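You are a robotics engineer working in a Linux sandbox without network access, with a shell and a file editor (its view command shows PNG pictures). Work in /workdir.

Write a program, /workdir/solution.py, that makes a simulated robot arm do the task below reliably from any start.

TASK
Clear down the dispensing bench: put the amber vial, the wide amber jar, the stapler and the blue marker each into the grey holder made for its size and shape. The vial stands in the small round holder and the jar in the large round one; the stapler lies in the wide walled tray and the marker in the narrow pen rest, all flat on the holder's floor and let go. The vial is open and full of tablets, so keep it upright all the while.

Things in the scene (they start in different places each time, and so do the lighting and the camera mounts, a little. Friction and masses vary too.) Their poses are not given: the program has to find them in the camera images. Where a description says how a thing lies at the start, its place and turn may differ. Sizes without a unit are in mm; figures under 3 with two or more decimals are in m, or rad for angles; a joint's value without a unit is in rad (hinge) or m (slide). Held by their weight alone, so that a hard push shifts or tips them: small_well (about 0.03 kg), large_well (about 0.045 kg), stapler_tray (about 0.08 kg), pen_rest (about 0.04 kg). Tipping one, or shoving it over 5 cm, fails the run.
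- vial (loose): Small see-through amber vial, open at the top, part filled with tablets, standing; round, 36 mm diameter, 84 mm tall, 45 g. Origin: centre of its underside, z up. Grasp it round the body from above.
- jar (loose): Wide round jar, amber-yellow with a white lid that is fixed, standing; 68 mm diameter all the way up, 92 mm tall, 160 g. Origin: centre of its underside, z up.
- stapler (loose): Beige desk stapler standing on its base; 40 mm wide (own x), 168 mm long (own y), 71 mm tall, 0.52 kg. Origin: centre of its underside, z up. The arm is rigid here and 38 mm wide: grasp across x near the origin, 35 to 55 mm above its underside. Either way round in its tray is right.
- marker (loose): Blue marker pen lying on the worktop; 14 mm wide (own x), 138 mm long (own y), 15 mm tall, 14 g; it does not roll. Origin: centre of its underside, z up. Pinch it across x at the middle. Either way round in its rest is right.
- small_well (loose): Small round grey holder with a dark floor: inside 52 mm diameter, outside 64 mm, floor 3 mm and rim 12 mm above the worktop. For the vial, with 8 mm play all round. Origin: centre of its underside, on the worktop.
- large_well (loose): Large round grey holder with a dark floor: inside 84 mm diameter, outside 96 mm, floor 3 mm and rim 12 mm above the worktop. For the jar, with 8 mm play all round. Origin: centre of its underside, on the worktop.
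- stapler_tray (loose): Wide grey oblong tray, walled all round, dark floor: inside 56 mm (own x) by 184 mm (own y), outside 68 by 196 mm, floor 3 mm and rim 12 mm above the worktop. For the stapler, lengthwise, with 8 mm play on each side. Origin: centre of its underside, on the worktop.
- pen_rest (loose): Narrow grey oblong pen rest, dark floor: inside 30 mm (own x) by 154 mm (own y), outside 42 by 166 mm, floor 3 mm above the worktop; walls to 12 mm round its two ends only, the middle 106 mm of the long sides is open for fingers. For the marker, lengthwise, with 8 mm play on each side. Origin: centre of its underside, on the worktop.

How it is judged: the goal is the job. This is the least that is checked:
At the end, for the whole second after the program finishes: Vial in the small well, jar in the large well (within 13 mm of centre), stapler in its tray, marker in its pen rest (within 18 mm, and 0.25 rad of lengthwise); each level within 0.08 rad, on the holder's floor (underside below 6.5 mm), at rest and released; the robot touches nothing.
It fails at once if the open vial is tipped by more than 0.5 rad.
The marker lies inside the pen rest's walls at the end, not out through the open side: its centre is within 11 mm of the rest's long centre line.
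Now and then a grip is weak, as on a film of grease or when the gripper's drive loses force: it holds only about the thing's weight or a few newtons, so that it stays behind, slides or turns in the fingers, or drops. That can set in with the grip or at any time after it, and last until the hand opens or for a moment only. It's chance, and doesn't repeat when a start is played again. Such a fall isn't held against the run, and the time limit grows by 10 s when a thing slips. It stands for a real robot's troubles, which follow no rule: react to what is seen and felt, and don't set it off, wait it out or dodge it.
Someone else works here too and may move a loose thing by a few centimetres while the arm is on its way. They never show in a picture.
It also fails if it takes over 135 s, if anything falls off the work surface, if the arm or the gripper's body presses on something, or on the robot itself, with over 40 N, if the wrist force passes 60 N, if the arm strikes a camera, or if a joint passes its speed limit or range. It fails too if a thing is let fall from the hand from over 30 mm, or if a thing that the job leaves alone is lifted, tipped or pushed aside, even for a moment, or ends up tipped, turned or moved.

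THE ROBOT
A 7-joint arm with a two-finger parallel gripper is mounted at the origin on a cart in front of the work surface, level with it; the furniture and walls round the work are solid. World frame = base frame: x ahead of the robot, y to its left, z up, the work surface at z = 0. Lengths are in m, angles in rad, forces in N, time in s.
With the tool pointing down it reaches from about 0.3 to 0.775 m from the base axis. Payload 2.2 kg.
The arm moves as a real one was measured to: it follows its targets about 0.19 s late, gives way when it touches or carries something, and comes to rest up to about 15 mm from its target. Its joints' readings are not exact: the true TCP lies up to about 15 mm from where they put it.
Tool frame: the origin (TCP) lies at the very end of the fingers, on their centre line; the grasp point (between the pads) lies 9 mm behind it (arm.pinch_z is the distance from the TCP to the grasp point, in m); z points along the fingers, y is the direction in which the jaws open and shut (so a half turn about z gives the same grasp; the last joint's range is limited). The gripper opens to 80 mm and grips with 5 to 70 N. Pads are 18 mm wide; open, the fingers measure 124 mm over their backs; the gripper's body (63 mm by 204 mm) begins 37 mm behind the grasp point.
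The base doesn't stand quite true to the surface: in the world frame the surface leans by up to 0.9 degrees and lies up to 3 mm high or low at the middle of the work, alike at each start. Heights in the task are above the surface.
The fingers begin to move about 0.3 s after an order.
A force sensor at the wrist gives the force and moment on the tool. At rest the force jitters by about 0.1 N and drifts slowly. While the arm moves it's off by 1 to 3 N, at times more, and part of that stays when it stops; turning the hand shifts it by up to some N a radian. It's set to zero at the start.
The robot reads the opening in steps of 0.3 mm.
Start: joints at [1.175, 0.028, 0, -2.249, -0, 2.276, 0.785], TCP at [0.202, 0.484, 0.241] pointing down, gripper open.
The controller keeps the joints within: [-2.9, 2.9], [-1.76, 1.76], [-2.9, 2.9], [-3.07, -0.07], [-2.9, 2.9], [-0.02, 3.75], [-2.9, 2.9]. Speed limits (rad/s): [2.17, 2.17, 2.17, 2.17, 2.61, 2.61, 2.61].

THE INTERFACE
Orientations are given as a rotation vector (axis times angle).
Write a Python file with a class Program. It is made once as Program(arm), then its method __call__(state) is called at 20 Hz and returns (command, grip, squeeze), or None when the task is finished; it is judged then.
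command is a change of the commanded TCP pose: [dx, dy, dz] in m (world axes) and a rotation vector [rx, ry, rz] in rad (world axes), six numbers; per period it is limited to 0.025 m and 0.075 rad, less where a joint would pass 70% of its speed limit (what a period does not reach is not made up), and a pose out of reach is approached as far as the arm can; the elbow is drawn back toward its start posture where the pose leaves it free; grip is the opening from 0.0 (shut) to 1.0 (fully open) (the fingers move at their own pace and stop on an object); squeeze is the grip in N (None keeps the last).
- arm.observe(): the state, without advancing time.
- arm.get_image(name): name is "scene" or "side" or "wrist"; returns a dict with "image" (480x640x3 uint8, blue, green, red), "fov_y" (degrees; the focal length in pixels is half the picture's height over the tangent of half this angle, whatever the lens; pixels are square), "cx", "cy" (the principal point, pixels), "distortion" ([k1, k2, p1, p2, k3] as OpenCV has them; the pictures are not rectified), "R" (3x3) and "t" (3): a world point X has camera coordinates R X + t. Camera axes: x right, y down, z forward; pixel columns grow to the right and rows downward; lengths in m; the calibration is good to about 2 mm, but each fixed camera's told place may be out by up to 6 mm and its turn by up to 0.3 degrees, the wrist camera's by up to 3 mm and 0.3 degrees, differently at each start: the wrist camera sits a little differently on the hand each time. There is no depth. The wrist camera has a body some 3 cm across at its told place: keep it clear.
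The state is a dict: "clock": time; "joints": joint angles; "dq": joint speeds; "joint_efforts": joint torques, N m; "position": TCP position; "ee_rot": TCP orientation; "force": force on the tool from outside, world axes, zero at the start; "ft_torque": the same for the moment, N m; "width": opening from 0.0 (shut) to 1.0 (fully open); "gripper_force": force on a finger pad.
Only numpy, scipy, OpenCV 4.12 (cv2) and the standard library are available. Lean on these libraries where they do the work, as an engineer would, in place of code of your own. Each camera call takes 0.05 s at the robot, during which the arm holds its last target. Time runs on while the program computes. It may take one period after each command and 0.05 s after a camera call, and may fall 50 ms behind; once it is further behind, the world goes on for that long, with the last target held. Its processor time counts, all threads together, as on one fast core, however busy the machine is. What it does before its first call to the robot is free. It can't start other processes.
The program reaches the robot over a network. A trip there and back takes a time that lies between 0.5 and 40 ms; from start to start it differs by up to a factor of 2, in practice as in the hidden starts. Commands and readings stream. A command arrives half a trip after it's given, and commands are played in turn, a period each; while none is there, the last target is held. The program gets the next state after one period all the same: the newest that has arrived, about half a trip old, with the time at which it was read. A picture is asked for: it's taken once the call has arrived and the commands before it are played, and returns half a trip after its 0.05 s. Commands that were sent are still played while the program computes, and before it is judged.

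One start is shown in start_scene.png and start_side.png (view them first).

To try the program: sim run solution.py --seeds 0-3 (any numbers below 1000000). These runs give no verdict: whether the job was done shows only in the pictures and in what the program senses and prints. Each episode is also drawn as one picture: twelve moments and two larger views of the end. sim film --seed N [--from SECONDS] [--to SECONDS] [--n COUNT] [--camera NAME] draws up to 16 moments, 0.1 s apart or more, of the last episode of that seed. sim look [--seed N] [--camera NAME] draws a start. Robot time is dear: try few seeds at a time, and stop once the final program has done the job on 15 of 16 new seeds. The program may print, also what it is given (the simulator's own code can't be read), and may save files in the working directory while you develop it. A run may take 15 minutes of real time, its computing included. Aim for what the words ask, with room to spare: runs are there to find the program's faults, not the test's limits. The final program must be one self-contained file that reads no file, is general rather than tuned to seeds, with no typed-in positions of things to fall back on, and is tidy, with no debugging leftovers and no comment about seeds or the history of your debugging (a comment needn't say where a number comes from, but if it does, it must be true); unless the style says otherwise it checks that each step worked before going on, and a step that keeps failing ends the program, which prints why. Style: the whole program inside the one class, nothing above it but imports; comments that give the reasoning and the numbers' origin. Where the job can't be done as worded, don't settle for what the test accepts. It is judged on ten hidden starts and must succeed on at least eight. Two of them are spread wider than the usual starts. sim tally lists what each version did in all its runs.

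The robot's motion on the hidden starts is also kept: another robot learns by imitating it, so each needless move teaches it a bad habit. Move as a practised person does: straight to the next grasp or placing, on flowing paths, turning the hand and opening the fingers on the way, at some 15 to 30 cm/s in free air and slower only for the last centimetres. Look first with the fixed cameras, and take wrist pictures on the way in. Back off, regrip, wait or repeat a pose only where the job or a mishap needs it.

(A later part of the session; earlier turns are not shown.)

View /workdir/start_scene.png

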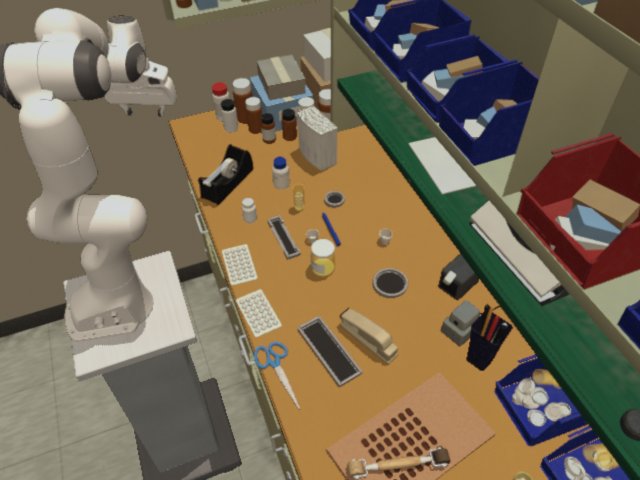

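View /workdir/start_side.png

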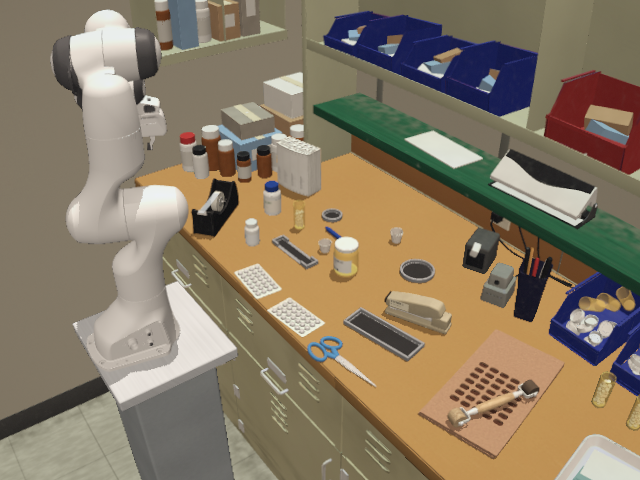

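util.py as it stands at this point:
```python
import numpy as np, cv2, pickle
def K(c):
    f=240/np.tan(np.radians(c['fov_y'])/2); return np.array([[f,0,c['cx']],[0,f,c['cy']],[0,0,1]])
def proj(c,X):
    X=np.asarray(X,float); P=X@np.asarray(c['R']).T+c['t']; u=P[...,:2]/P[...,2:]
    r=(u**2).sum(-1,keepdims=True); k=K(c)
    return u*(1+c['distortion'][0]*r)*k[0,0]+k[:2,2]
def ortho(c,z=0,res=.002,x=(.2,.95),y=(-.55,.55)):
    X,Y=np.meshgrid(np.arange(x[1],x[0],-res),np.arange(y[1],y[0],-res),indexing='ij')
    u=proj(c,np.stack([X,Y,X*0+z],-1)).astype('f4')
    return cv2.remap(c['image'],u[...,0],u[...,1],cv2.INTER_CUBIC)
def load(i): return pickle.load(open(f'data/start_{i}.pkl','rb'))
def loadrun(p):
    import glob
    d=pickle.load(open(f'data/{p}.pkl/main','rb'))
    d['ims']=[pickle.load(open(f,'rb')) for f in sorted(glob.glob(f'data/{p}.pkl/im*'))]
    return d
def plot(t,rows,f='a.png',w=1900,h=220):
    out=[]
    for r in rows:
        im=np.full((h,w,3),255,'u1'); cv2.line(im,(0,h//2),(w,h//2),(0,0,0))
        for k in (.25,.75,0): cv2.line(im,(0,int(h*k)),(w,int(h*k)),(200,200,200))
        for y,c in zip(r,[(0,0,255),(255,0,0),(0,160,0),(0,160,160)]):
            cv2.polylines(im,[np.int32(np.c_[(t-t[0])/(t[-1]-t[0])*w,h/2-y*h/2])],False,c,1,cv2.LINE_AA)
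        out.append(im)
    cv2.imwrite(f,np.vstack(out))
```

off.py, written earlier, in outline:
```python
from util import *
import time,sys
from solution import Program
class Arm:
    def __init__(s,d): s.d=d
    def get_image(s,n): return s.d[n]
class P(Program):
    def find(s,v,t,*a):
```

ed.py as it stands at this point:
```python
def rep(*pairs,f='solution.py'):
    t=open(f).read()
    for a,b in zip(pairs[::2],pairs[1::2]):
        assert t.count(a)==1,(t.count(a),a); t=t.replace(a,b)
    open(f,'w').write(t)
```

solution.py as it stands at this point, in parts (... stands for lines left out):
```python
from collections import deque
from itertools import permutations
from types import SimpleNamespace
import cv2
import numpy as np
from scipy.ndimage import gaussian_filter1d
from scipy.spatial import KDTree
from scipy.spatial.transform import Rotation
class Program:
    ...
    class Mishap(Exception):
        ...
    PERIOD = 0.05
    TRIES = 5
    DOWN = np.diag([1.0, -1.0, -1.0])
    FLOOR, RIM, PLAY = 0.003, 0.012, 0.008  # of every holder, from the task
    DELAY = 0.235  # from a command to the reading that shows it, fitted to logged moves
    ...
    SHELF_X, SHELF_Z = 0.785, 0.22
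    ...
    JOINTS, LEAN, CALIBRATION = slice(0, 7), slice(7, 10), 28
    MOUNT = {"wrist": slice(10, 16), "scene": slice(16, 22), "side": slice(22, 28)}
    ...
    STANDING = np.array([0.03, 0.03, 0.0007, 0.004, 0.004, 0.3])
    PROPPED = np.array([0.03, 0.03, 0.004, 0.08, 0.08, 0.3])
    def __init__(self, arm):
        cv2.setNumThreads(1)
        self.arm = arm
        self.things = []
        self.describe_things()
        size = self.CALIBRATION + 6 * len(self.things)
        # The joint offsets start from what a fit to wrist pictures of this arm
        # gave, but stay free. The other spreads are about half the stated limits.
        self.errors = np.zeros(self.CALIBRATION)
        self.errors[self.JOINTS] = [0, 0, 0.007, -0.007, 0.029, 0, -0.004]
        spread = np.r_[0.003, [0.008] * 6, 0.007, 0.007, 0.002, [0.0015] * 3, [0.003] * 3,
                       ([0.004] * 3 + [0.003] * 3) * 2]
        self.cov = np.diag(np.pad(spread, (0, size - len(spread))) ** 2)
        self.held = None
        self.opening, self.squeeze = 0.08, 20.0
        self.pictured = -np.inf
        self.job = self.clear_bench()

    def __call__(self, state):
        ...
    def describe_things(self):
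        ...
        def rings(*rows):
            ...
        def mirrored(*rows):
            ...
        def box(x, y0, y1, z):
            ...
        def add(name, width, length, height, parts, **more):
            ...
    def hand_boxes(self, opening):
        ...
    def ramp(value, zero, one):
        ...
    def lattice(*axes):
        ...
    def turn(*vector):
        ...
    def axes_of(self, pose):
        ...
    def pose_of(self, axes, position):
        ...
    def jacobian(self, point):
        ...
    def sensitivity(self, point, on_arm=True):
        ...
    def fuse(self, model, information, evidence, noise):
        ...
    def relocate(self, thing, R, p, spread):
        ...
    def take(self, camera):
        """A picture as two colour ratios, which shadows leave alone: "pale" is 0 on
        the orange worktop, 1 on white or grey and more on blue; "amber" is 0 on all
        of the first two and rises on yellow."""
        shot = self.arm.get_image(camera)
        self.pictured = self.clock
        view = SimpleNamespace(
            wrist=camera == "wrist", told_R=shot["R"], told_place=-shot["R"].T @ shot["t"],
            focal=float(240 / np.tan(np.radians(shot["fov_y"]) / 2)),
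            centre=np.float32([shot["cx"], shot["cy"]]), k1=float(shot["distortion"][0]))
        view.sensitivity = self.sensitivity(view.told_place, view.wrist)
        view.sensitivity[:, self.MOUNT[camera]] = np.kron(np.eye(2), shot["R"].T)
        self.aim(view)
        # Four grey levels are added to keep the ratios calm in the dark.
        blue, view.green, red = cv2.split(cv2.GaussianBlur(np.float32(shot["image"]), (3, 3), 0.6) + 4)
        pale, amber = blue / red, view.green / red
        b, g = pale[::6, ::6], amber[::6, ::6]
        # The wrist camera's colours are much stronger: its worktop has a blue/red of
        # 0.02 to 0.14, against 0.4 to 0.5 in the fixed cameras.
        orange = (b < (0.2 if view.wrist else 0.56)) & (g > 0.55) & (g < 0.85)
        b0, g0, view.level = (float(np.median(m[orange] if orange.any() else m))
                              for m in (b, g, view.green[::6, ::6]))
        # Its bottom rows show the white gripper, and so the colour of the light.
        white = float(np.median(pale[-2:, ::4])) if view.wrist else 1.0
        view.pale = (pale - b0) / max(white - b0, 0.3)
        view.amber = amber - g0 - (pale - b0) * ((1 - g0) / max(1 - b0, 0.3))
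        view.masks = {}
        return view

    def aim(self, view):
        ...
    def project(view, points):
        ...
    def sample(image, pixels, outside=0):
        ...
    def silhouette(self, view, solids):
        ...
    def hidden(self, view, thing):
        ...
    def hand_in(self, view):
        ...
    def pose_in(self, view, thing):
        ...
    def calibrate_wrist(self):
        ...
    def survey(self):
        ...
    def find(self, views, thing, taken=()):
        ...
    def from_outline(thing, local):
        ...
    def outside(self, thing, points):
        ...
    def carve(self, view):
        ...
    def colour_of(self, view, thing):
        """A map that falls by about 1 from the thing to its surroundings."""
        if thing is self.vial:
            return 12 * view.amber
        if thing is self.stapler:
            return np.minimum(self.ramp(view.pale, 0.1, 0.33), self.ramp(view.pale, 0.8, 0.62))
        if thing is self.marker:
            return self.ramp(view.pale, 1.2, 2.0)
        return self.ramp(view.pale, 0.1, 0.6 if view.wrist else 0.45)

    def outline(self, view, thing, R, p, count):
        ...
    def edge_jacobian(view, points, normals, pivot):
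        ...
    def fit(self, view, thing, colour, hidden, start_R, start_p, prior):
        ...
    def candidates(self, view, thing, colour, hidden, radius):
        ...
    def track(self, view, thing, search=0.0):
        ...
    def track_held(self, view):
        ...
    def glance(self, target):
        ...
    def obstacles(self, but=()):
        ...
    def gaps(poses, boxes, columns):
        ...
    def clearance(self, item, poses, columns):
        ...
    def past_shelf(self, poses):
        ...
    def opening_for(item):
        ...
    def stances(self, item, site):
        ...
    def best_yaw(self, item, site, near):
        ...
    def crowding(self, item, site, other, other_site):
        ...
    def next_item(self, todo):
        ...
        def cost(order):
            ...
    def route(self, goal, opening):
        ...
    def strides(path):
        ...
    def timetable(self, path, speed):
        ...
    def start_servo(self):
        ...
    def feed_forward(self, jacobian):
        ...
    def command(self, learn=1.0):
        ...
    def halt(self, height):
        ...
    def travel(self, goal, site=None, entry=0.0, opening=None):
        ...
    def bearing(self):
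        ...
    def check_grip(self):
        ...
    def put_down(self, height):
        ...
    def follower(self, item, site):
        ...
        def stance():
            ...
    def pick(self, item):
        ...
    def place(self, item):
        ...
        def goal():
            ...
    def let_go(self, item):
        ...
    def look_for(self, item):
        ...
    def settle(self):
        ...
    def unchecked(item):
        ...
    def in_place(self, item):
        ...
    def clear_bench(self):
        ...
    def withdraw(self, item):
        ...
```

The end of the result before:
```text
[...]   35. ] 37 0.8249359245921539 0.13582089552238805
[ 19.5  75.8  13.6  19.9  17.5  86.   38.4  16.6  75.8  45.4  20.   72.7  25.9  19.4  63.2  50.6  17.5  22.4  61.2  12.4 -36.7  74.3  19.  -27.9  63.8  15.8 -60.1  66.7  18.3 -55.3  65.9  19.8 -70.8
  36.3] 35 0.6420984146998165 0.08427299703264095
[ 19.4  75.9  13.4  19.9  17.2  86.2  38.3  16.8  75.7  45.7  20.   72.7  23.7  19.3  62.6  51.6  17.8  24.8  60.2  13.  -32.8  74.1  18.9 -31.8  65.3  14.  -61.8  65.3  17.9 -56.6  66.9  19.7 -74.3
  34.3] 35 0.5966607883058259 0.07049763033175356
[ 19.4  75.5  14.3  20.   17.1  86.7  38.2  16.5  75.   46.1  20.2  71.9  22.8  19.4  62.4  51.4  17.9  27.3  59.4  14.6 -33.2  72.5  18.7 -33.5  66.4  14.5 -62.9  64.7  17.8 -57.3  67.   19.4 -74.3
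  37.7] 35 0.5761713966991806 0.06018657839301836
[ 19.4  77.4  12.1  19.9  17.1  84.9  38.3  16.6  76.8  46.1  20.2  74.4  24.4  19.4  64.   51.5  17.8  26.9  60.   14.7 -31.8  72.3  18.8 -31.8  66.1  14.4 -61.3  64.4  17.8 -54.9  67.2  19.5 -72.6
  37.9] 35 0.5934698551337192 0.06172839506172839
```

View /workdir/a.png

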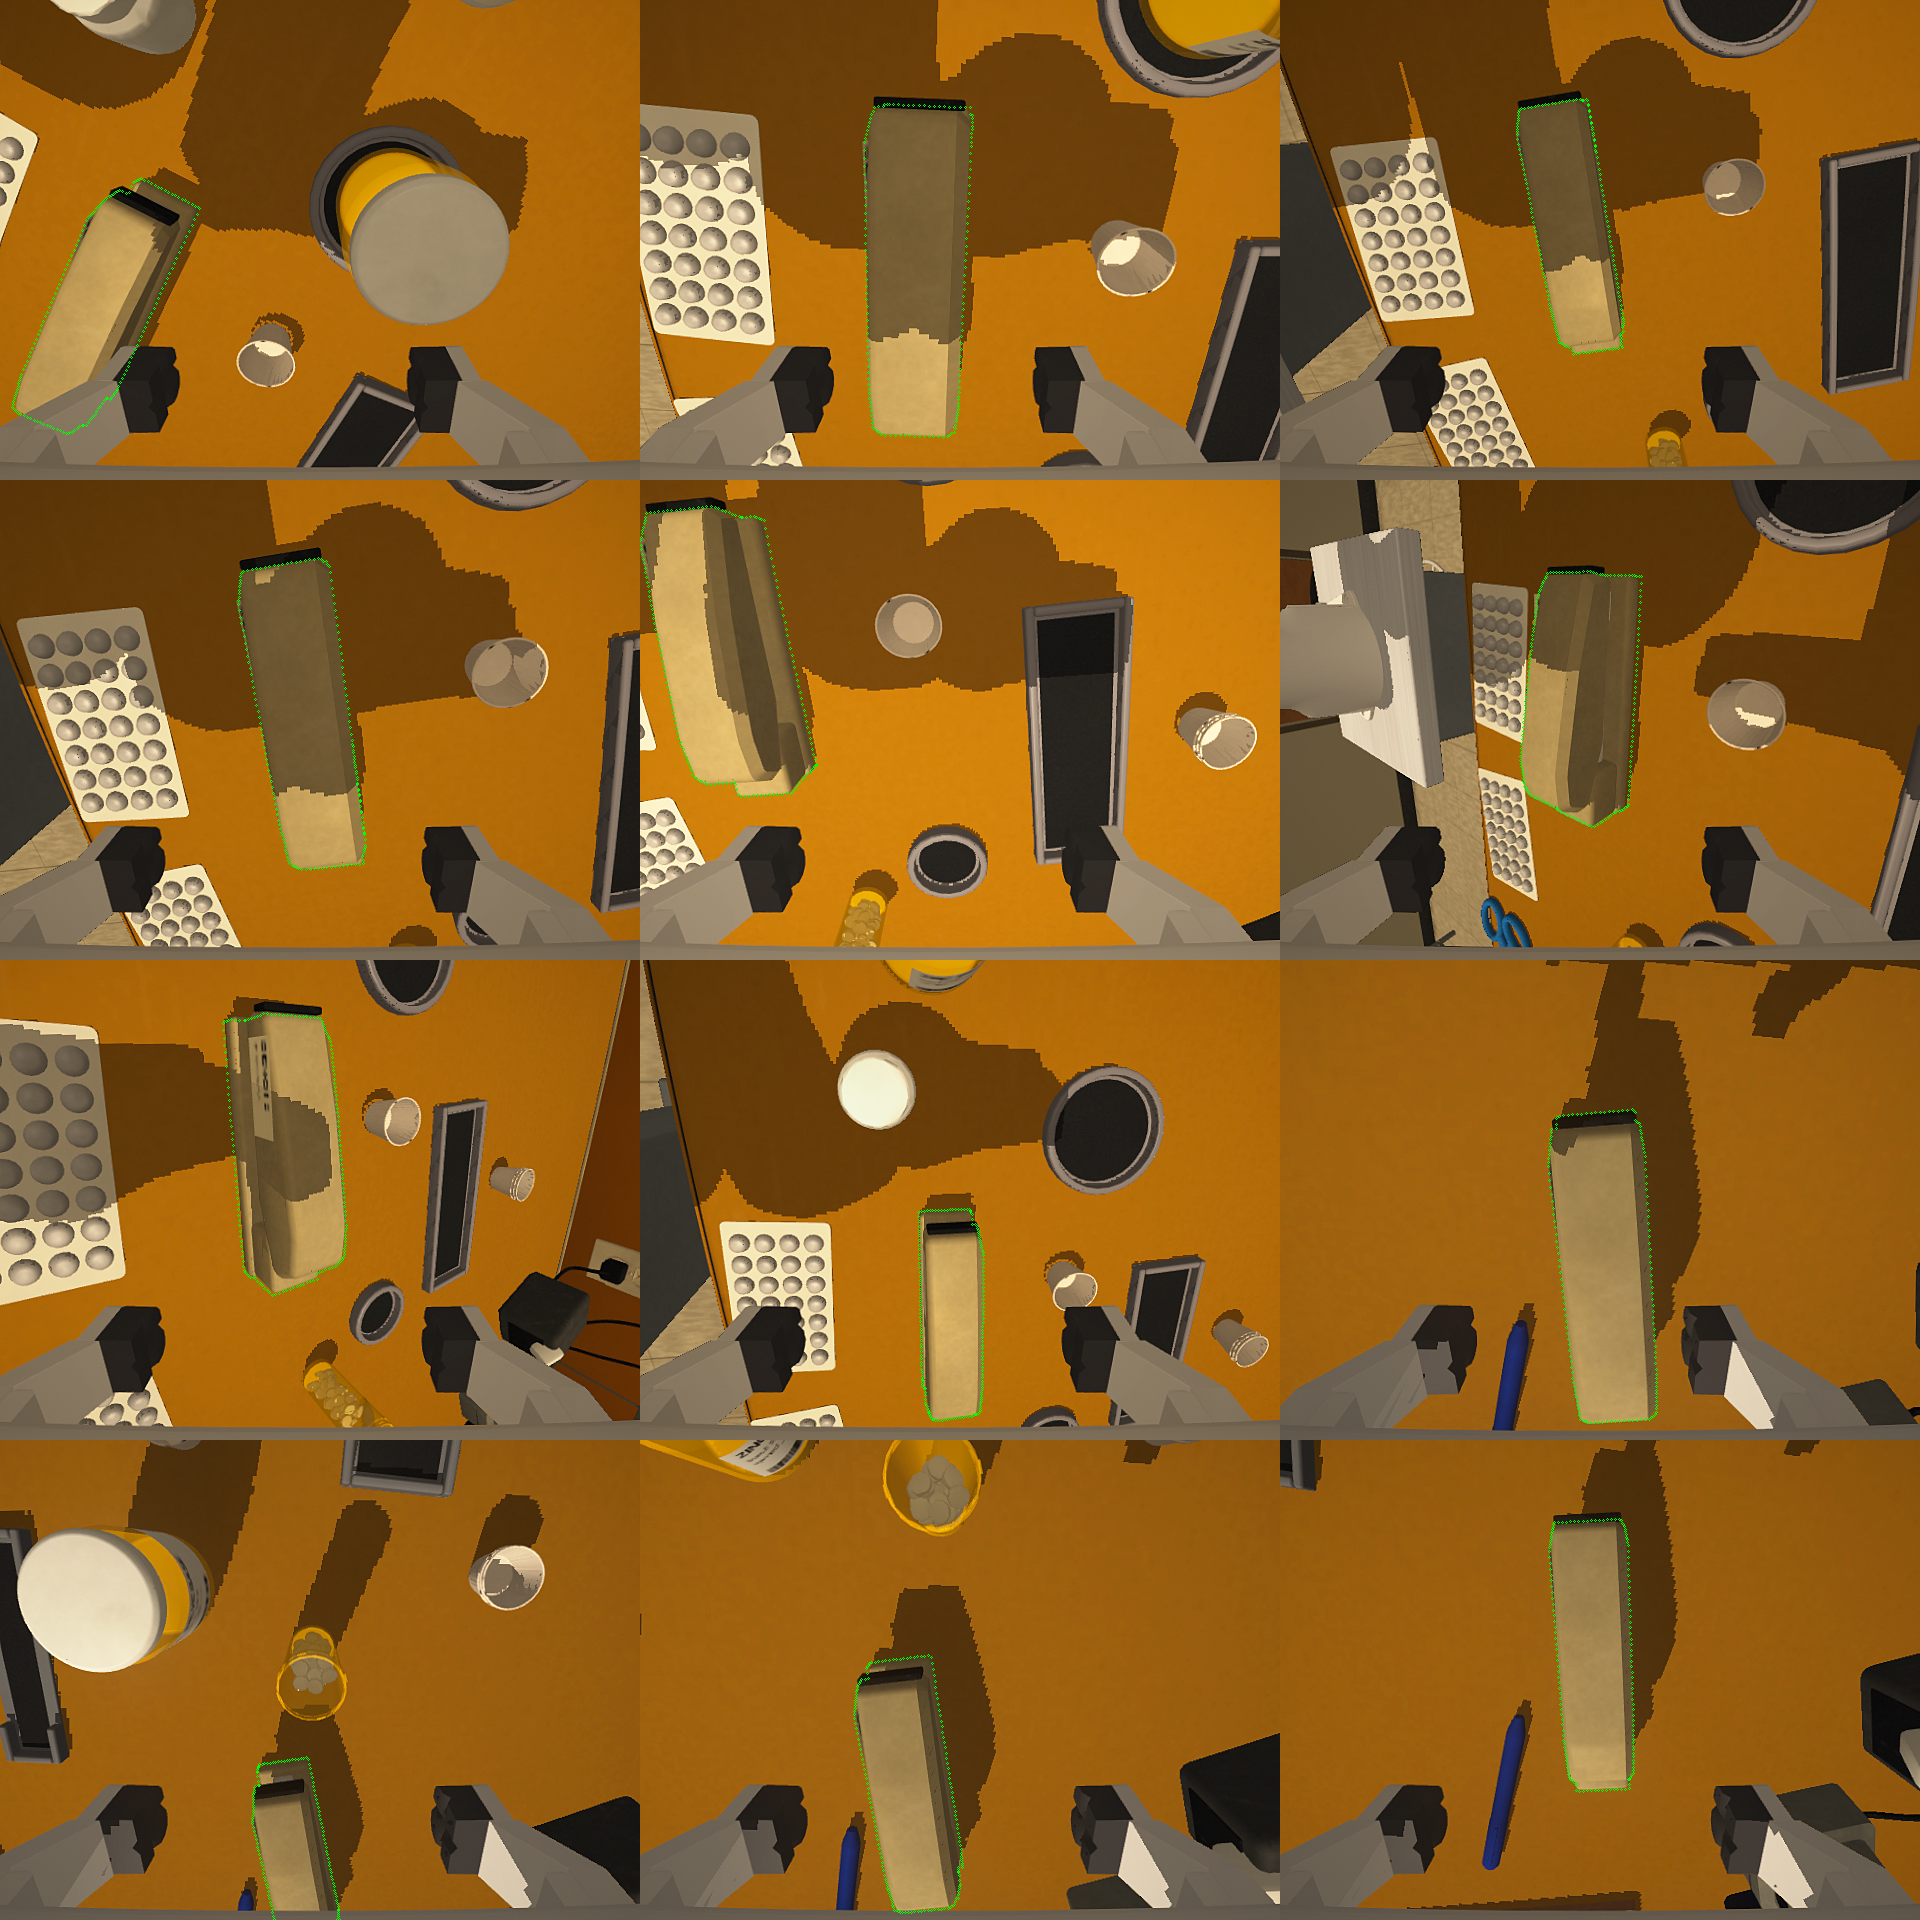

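```bash
cd /workdir; cat > cm.py <<'E'
import sys
from util import *
from solution import Program
from off import Arm
p=Program(Arm(None)); p.clock=0; L=[]
for a in sys.argv[1:]:
    s,n,name=a.split(':'); c,R,C,th,st,_=pickle.load(open(f'data/run_{s}.pkl/im%03d'%int(n),'rb'))
    p.arm.d={'wrist':c}; p.state=st; v=p.take('wrist'); t=[t for t in p.things if t.name==name][0]
    g=lambda m:cv2.cvtColor(np.uint8(np.clip(m*200,0,255)),cv2.COLOR_GRAY2BGR)
    print(a,'white',np.median(c['image'][-2:],(0,1)),'pale',np.median(v.pale[200:260,285:310]),'level',v.level,np.median(c['image'][200:260,285:310],(0,1)))
    L.append(np.vstack([m[:,150:450] for m in (c['image'],g(v.pale),g(p.colour_of(v,t)))]))
cv2.imwrite('a.png',np.hstack(L))
E
grep -h 'V.*wrist stapler [TF]' data/run_{20,1}.pkl/log | grep /; python3 cm.py 23:37:stapler 23:43:stapler 20:16:stapler 1:39:stapler 1:46:stapler 1:8:jar
```

View /workdir/a.png

```text
10.37 V 14 wrist stapler False [617.0 -284.0 0.0] [0.0 0.0 130.9] d [0.0 0.0 0.0] 0.47/0.41 0.85/0.48 0.85/0.48 0.81/0.48 0.81/0.48
10.76 V 15 wrist stapler True [618.6 -271.2 0.3] [-0.1 0.2 165.3] d [1.6 12.8 0.3] 0.55/0.81 0.89/0.85 0.55/0.81 0.66/0.86 0.05/0.79
11.15 V 16 wrist stapler True [618.6 -271.8 0.4] [-1.1 0.2 165.9] d [-0.0 -0.6 0.1] 0.70/1.00
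14.85 V 17 wrist stapler True [620.0 -271.2 1.3] [8.2 16.5 177.5] d [-0.1 1.9 1.3] 0.93/1.00 0.93/1.00 0.00/1.00 0.89/1.00 0.02/1.00
15.22 V 18 wrist stapler True [620.1 -271.2 1.2] [6.8 14.0 177.6] d [0.1 -0.0 -0.1] 0.87/1.00
15.62 V 19 wrist stapler True [620.2 -270.8 0.9] [6.0 13.7 177.8] d [0.1 0.4 -0.3] 0.84/1.00
19.31 V 20 wrist stapler True [623.4 -271.1 1.0] [3.5 10.2 176.6] d [0.4 1.1 1.0] 0.90/1.00 0.90/1.00 0.82/1.00 0.89/1.00 0.00/1.00
26.95 V 31 wrist stapler False [624.1 -270.0 1.8] [2.8 10.5 176.9] d [0.0 0.0 0.0] 0.75/0.40
27.35 V 32 wrist stapler True [623.8 -270.6 1.3] [-4.7 10.7 178.5] d [-0.3 -0.6 -0.5] 0.93/0.63
27.75 V 33 wrist stapler True [623.6 -268.8 0.8] [-23.9 8.5 178.3] d [-0.2 1.8 -0.5] 0.93/0.87
28.14 V 34 wrist stapler True [623.6 -268.1 0.5] [-30.1 5.7 177.3] d [0.0 0.7 -0.3] 0.87/0.87
34.20 V 41 wrist stapler True [690.3 97.0 2.2] [-15.0 22.0 -105.7] d [3.6 1.1 -0.8] 0.96/1.00
28.27 V 38 wrist stapler True [628.4 -10.1 0.5] [-0.2 0.1 -40.6] d [-6.6 9.9 0.5] 0.78/0.69 0.78/0.69 0.10/0.66 0.61/0.69 0.07/0.63
28.64 V 39 wrist stapler True [628.4 -10.2 0.9] [-0.1 2.3 3110.8] d [0.0 -0.1 0.4] 0.48/1.00 0.50/1.00 0.35/1.00 0.52/1.00 0.11/0.88
29.02 V 40 wrist stapler True [628.4 -5.9 0.1] [-0.9 0.2 -39.4] d [0.1 4.3 -0.8] 0.53/1.00 0.53/1.00 0.07/0.81 0.57/1.00 0.03/0.86
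35.25 V 47 wrist stapler True [439.8 -400.9 3.0] [-13.6 37.9 -103.3] d [-1.8 -4.4 0.0] 0.93/0.86
35.83 V 48 wrist stapler True [441.0 -401.5 4.0] [-25.8 18.4 -99.4] d [1.2 -0.6 1.0] 0.93/1.00
23:37:stapler white [ 48. 127. 168.] pale 0.05364953 level 131.8889923095703 [ 12. 110. 187.]
23:43:stapler white [ 43. 107. 167.] pale 1.2942517 level 113.66724395751953 [ 80. 147. 187.]
20:16:stapler white [ 81.  94. 104.] pale 0.58175886 level 99.86246490478516 [ 80. 134. 163.]
1:39:stapler white [ 85. 106. 123.] pale 0.6104308 level 124.49942779541016 [ 54.  95. 122.]
1:46:stapler white [105. 134. 171.] pale -0.27781266 level 130.6392822265625 [ 72. 131. 176.]
1:8:jar white [ 76.  94. 110.] pale 0.8606119 level 111.61015319824219 [ 53.  97. 123.]
```

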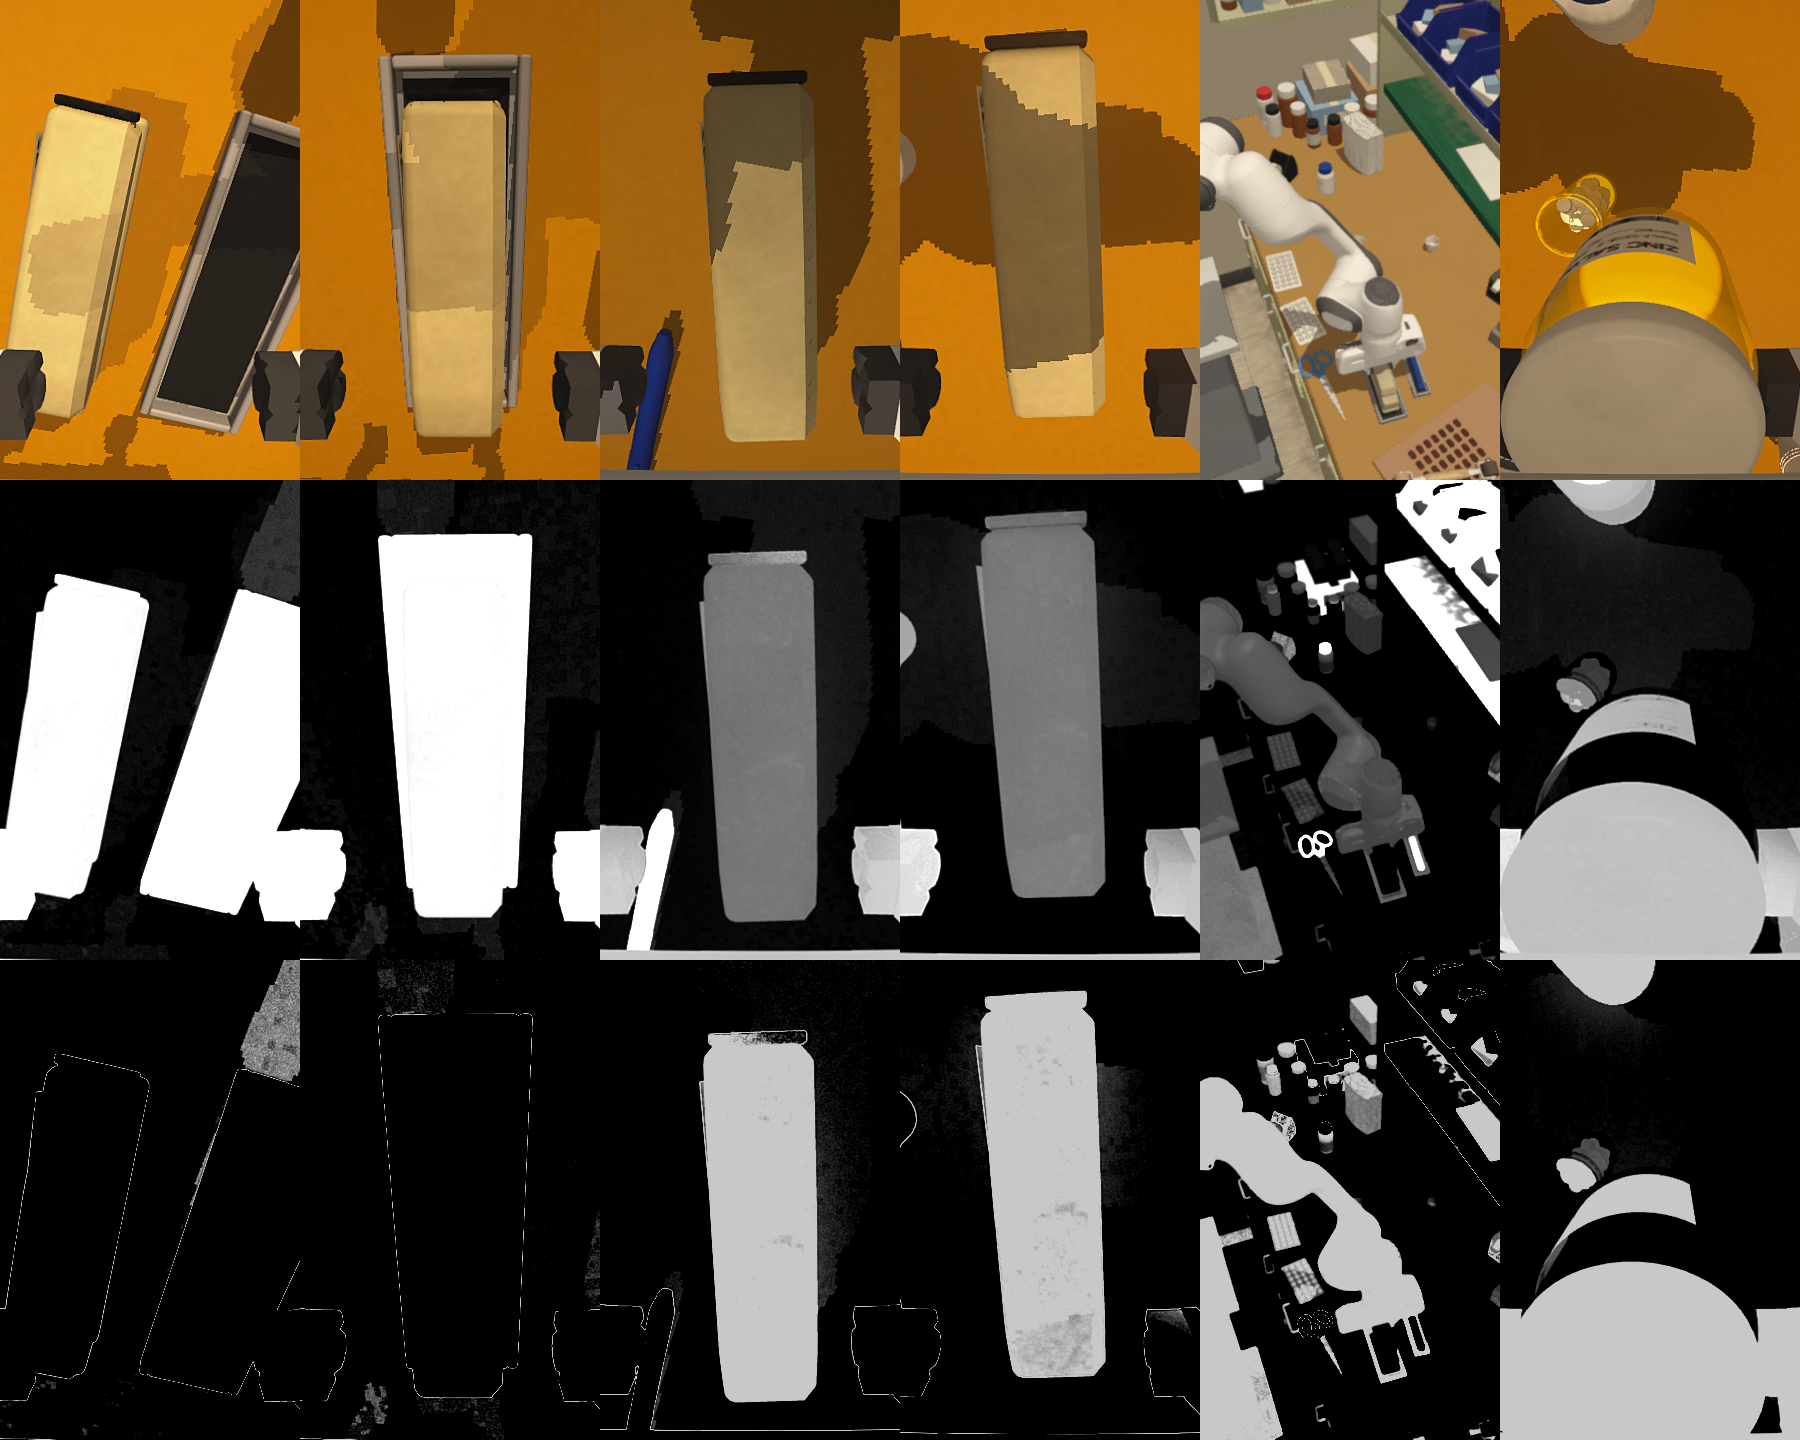

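```bash
cd /workdir; python3 - <<'E'
from ed import rep
rep('''        # Its bottom rows show the white gripper, and so the colour of the light.
        white = float(np.median(pale[-2:, ::4])) if view.wrist else 1.0
        view.pale = (pale - b0) / max(white - b0, 0.3)
''','''        if view.wrist and self.white is None:
            # In the first picture the open fingers' white flanks give the light's colour.
            self.white = float(np.median([pale[420:440, 50:80], pale[420:440, 495:525]]))
        view.pale = (pale - b0) / max((self.white if view.wrist else 1) - b0, 0.3)
''','''        self.held = None
        self.opening''','''        self.held = self.white = None
        self.opening''',
'''            return np.minimum(self.ramp(view.pale, 0.1, 0.33), self.ramp(view.pale, 0.8, 0.62))
''','''            beige = np.minimum(self.ramp(view.pale, 0.15, 0.38), self.ramp(view.pale, 0.82, 0.66))
            return beige * self.ramp(view.green / view.level, 0.36, 0.52)  # without its black nose
''')
E
python3 - <<'E'
from util import *
for i in range(24):
    im=load(i)['wrist']['image'].astype(float)+4; p=im[...,0]/im[...,2]; print(i,np.median(p[420:440,50:80]).round(2),np.median(p[420:440,495:525]).round(2),end='; ')
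E
sed -i 's/^    p.arm.d={.wrist.:c}; p.state=st; v=p.take(.wrist.); t=/    p.state=st; p.white=None; p.arm.d={"wrist":pickle.load(open(f"data\/run_{s}.pkl\/im003","rb"))[0]}; p.take("wrist"); print(p.white)\n&/' cm.py
sed -i 's/^    k=\[i for.*/    p.state=A[0][4]; p.white=None; p.arm.d={"wrist":pickle.load(open(f"data\/run_{s}.pkl\/im003","rb"))[0]}; p.take("wrist")/' shape.py
python3 shape.py 10 20 23 1 | tail -2; python3 cm.py 23:37:stapler 23:43:stapler 20:16:stapler 1:39:stapler 1:47:stapler 20:41:stapler
```

View /workdir/a.png

```text
0 0.83 0.82; 1 0.7 0.7; 2 0.78 0.78; 3 0.8 0.8; 4 0.79 0.78; 5 0.72 0.73; 6 0.83 0.83; 7 0.79 0.79; 8 0.67 0.67; 9 0.79 0.79; 10 0.71 0.72; 11 0.81 0.78; 12 0.85 0.84; 13 0.83 0.83; 14 0.76 0.74; 15 0.79 0.78; 16 0.78 0.76; 17 0.67 0.67; 18 0.73 0.73; 19 0.78 0.78; 20 0.79 0.79; 21 0.8 0.81; 22 0.75 0.75; 23 0.69 0.7; [ 19.4  77.8  10.9  19.7  17.   84.1  37.9  17.3  77.4  41.4  19.7  72.7  34.6  19.   65.9  52.3  14.6  29.9  62.4  13.6 -32.   73.6  18.9 -31.4  65.1  14.7 -61.2  63.1  18.  -54.3  66.2  19.6 -71.8
  37.9] 45 0.5725311316555377 0.04885532216190701
0.6949201226234436
23:37:stapler white [ 48. 127. 168.] pale 0.025702327 level 131.8889923095703 [ 12. 110. 187.]
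0.6949201226234436
23:43:stapler white [ 43. 107. 167.] pale 0.60526985 level 113.66724395751953 [ 80. 147. 187.]
0.792328953742981
20:16:stapler white [ 81.  94. 104.] pale 0.5742761 level 99.86246490478516 [ 80. 134. 163.]
0.6984999179840088
1:39:stapler white [ 85. 106. 123.] pale 0.6150049 level 124.49942779541016 [ 54.  95. 122.]
0.6984999179840088
1:47:stapler white [103. 127. 147.] pale 0.6174236 level 147.38841247558594 [ 66. 114. 145.]
0.792328953742981
20:41:stapler white [ 80.  93. 104.] pale 0.57518137 level 96.25115203857422 [ 81. 135. 164.]
```

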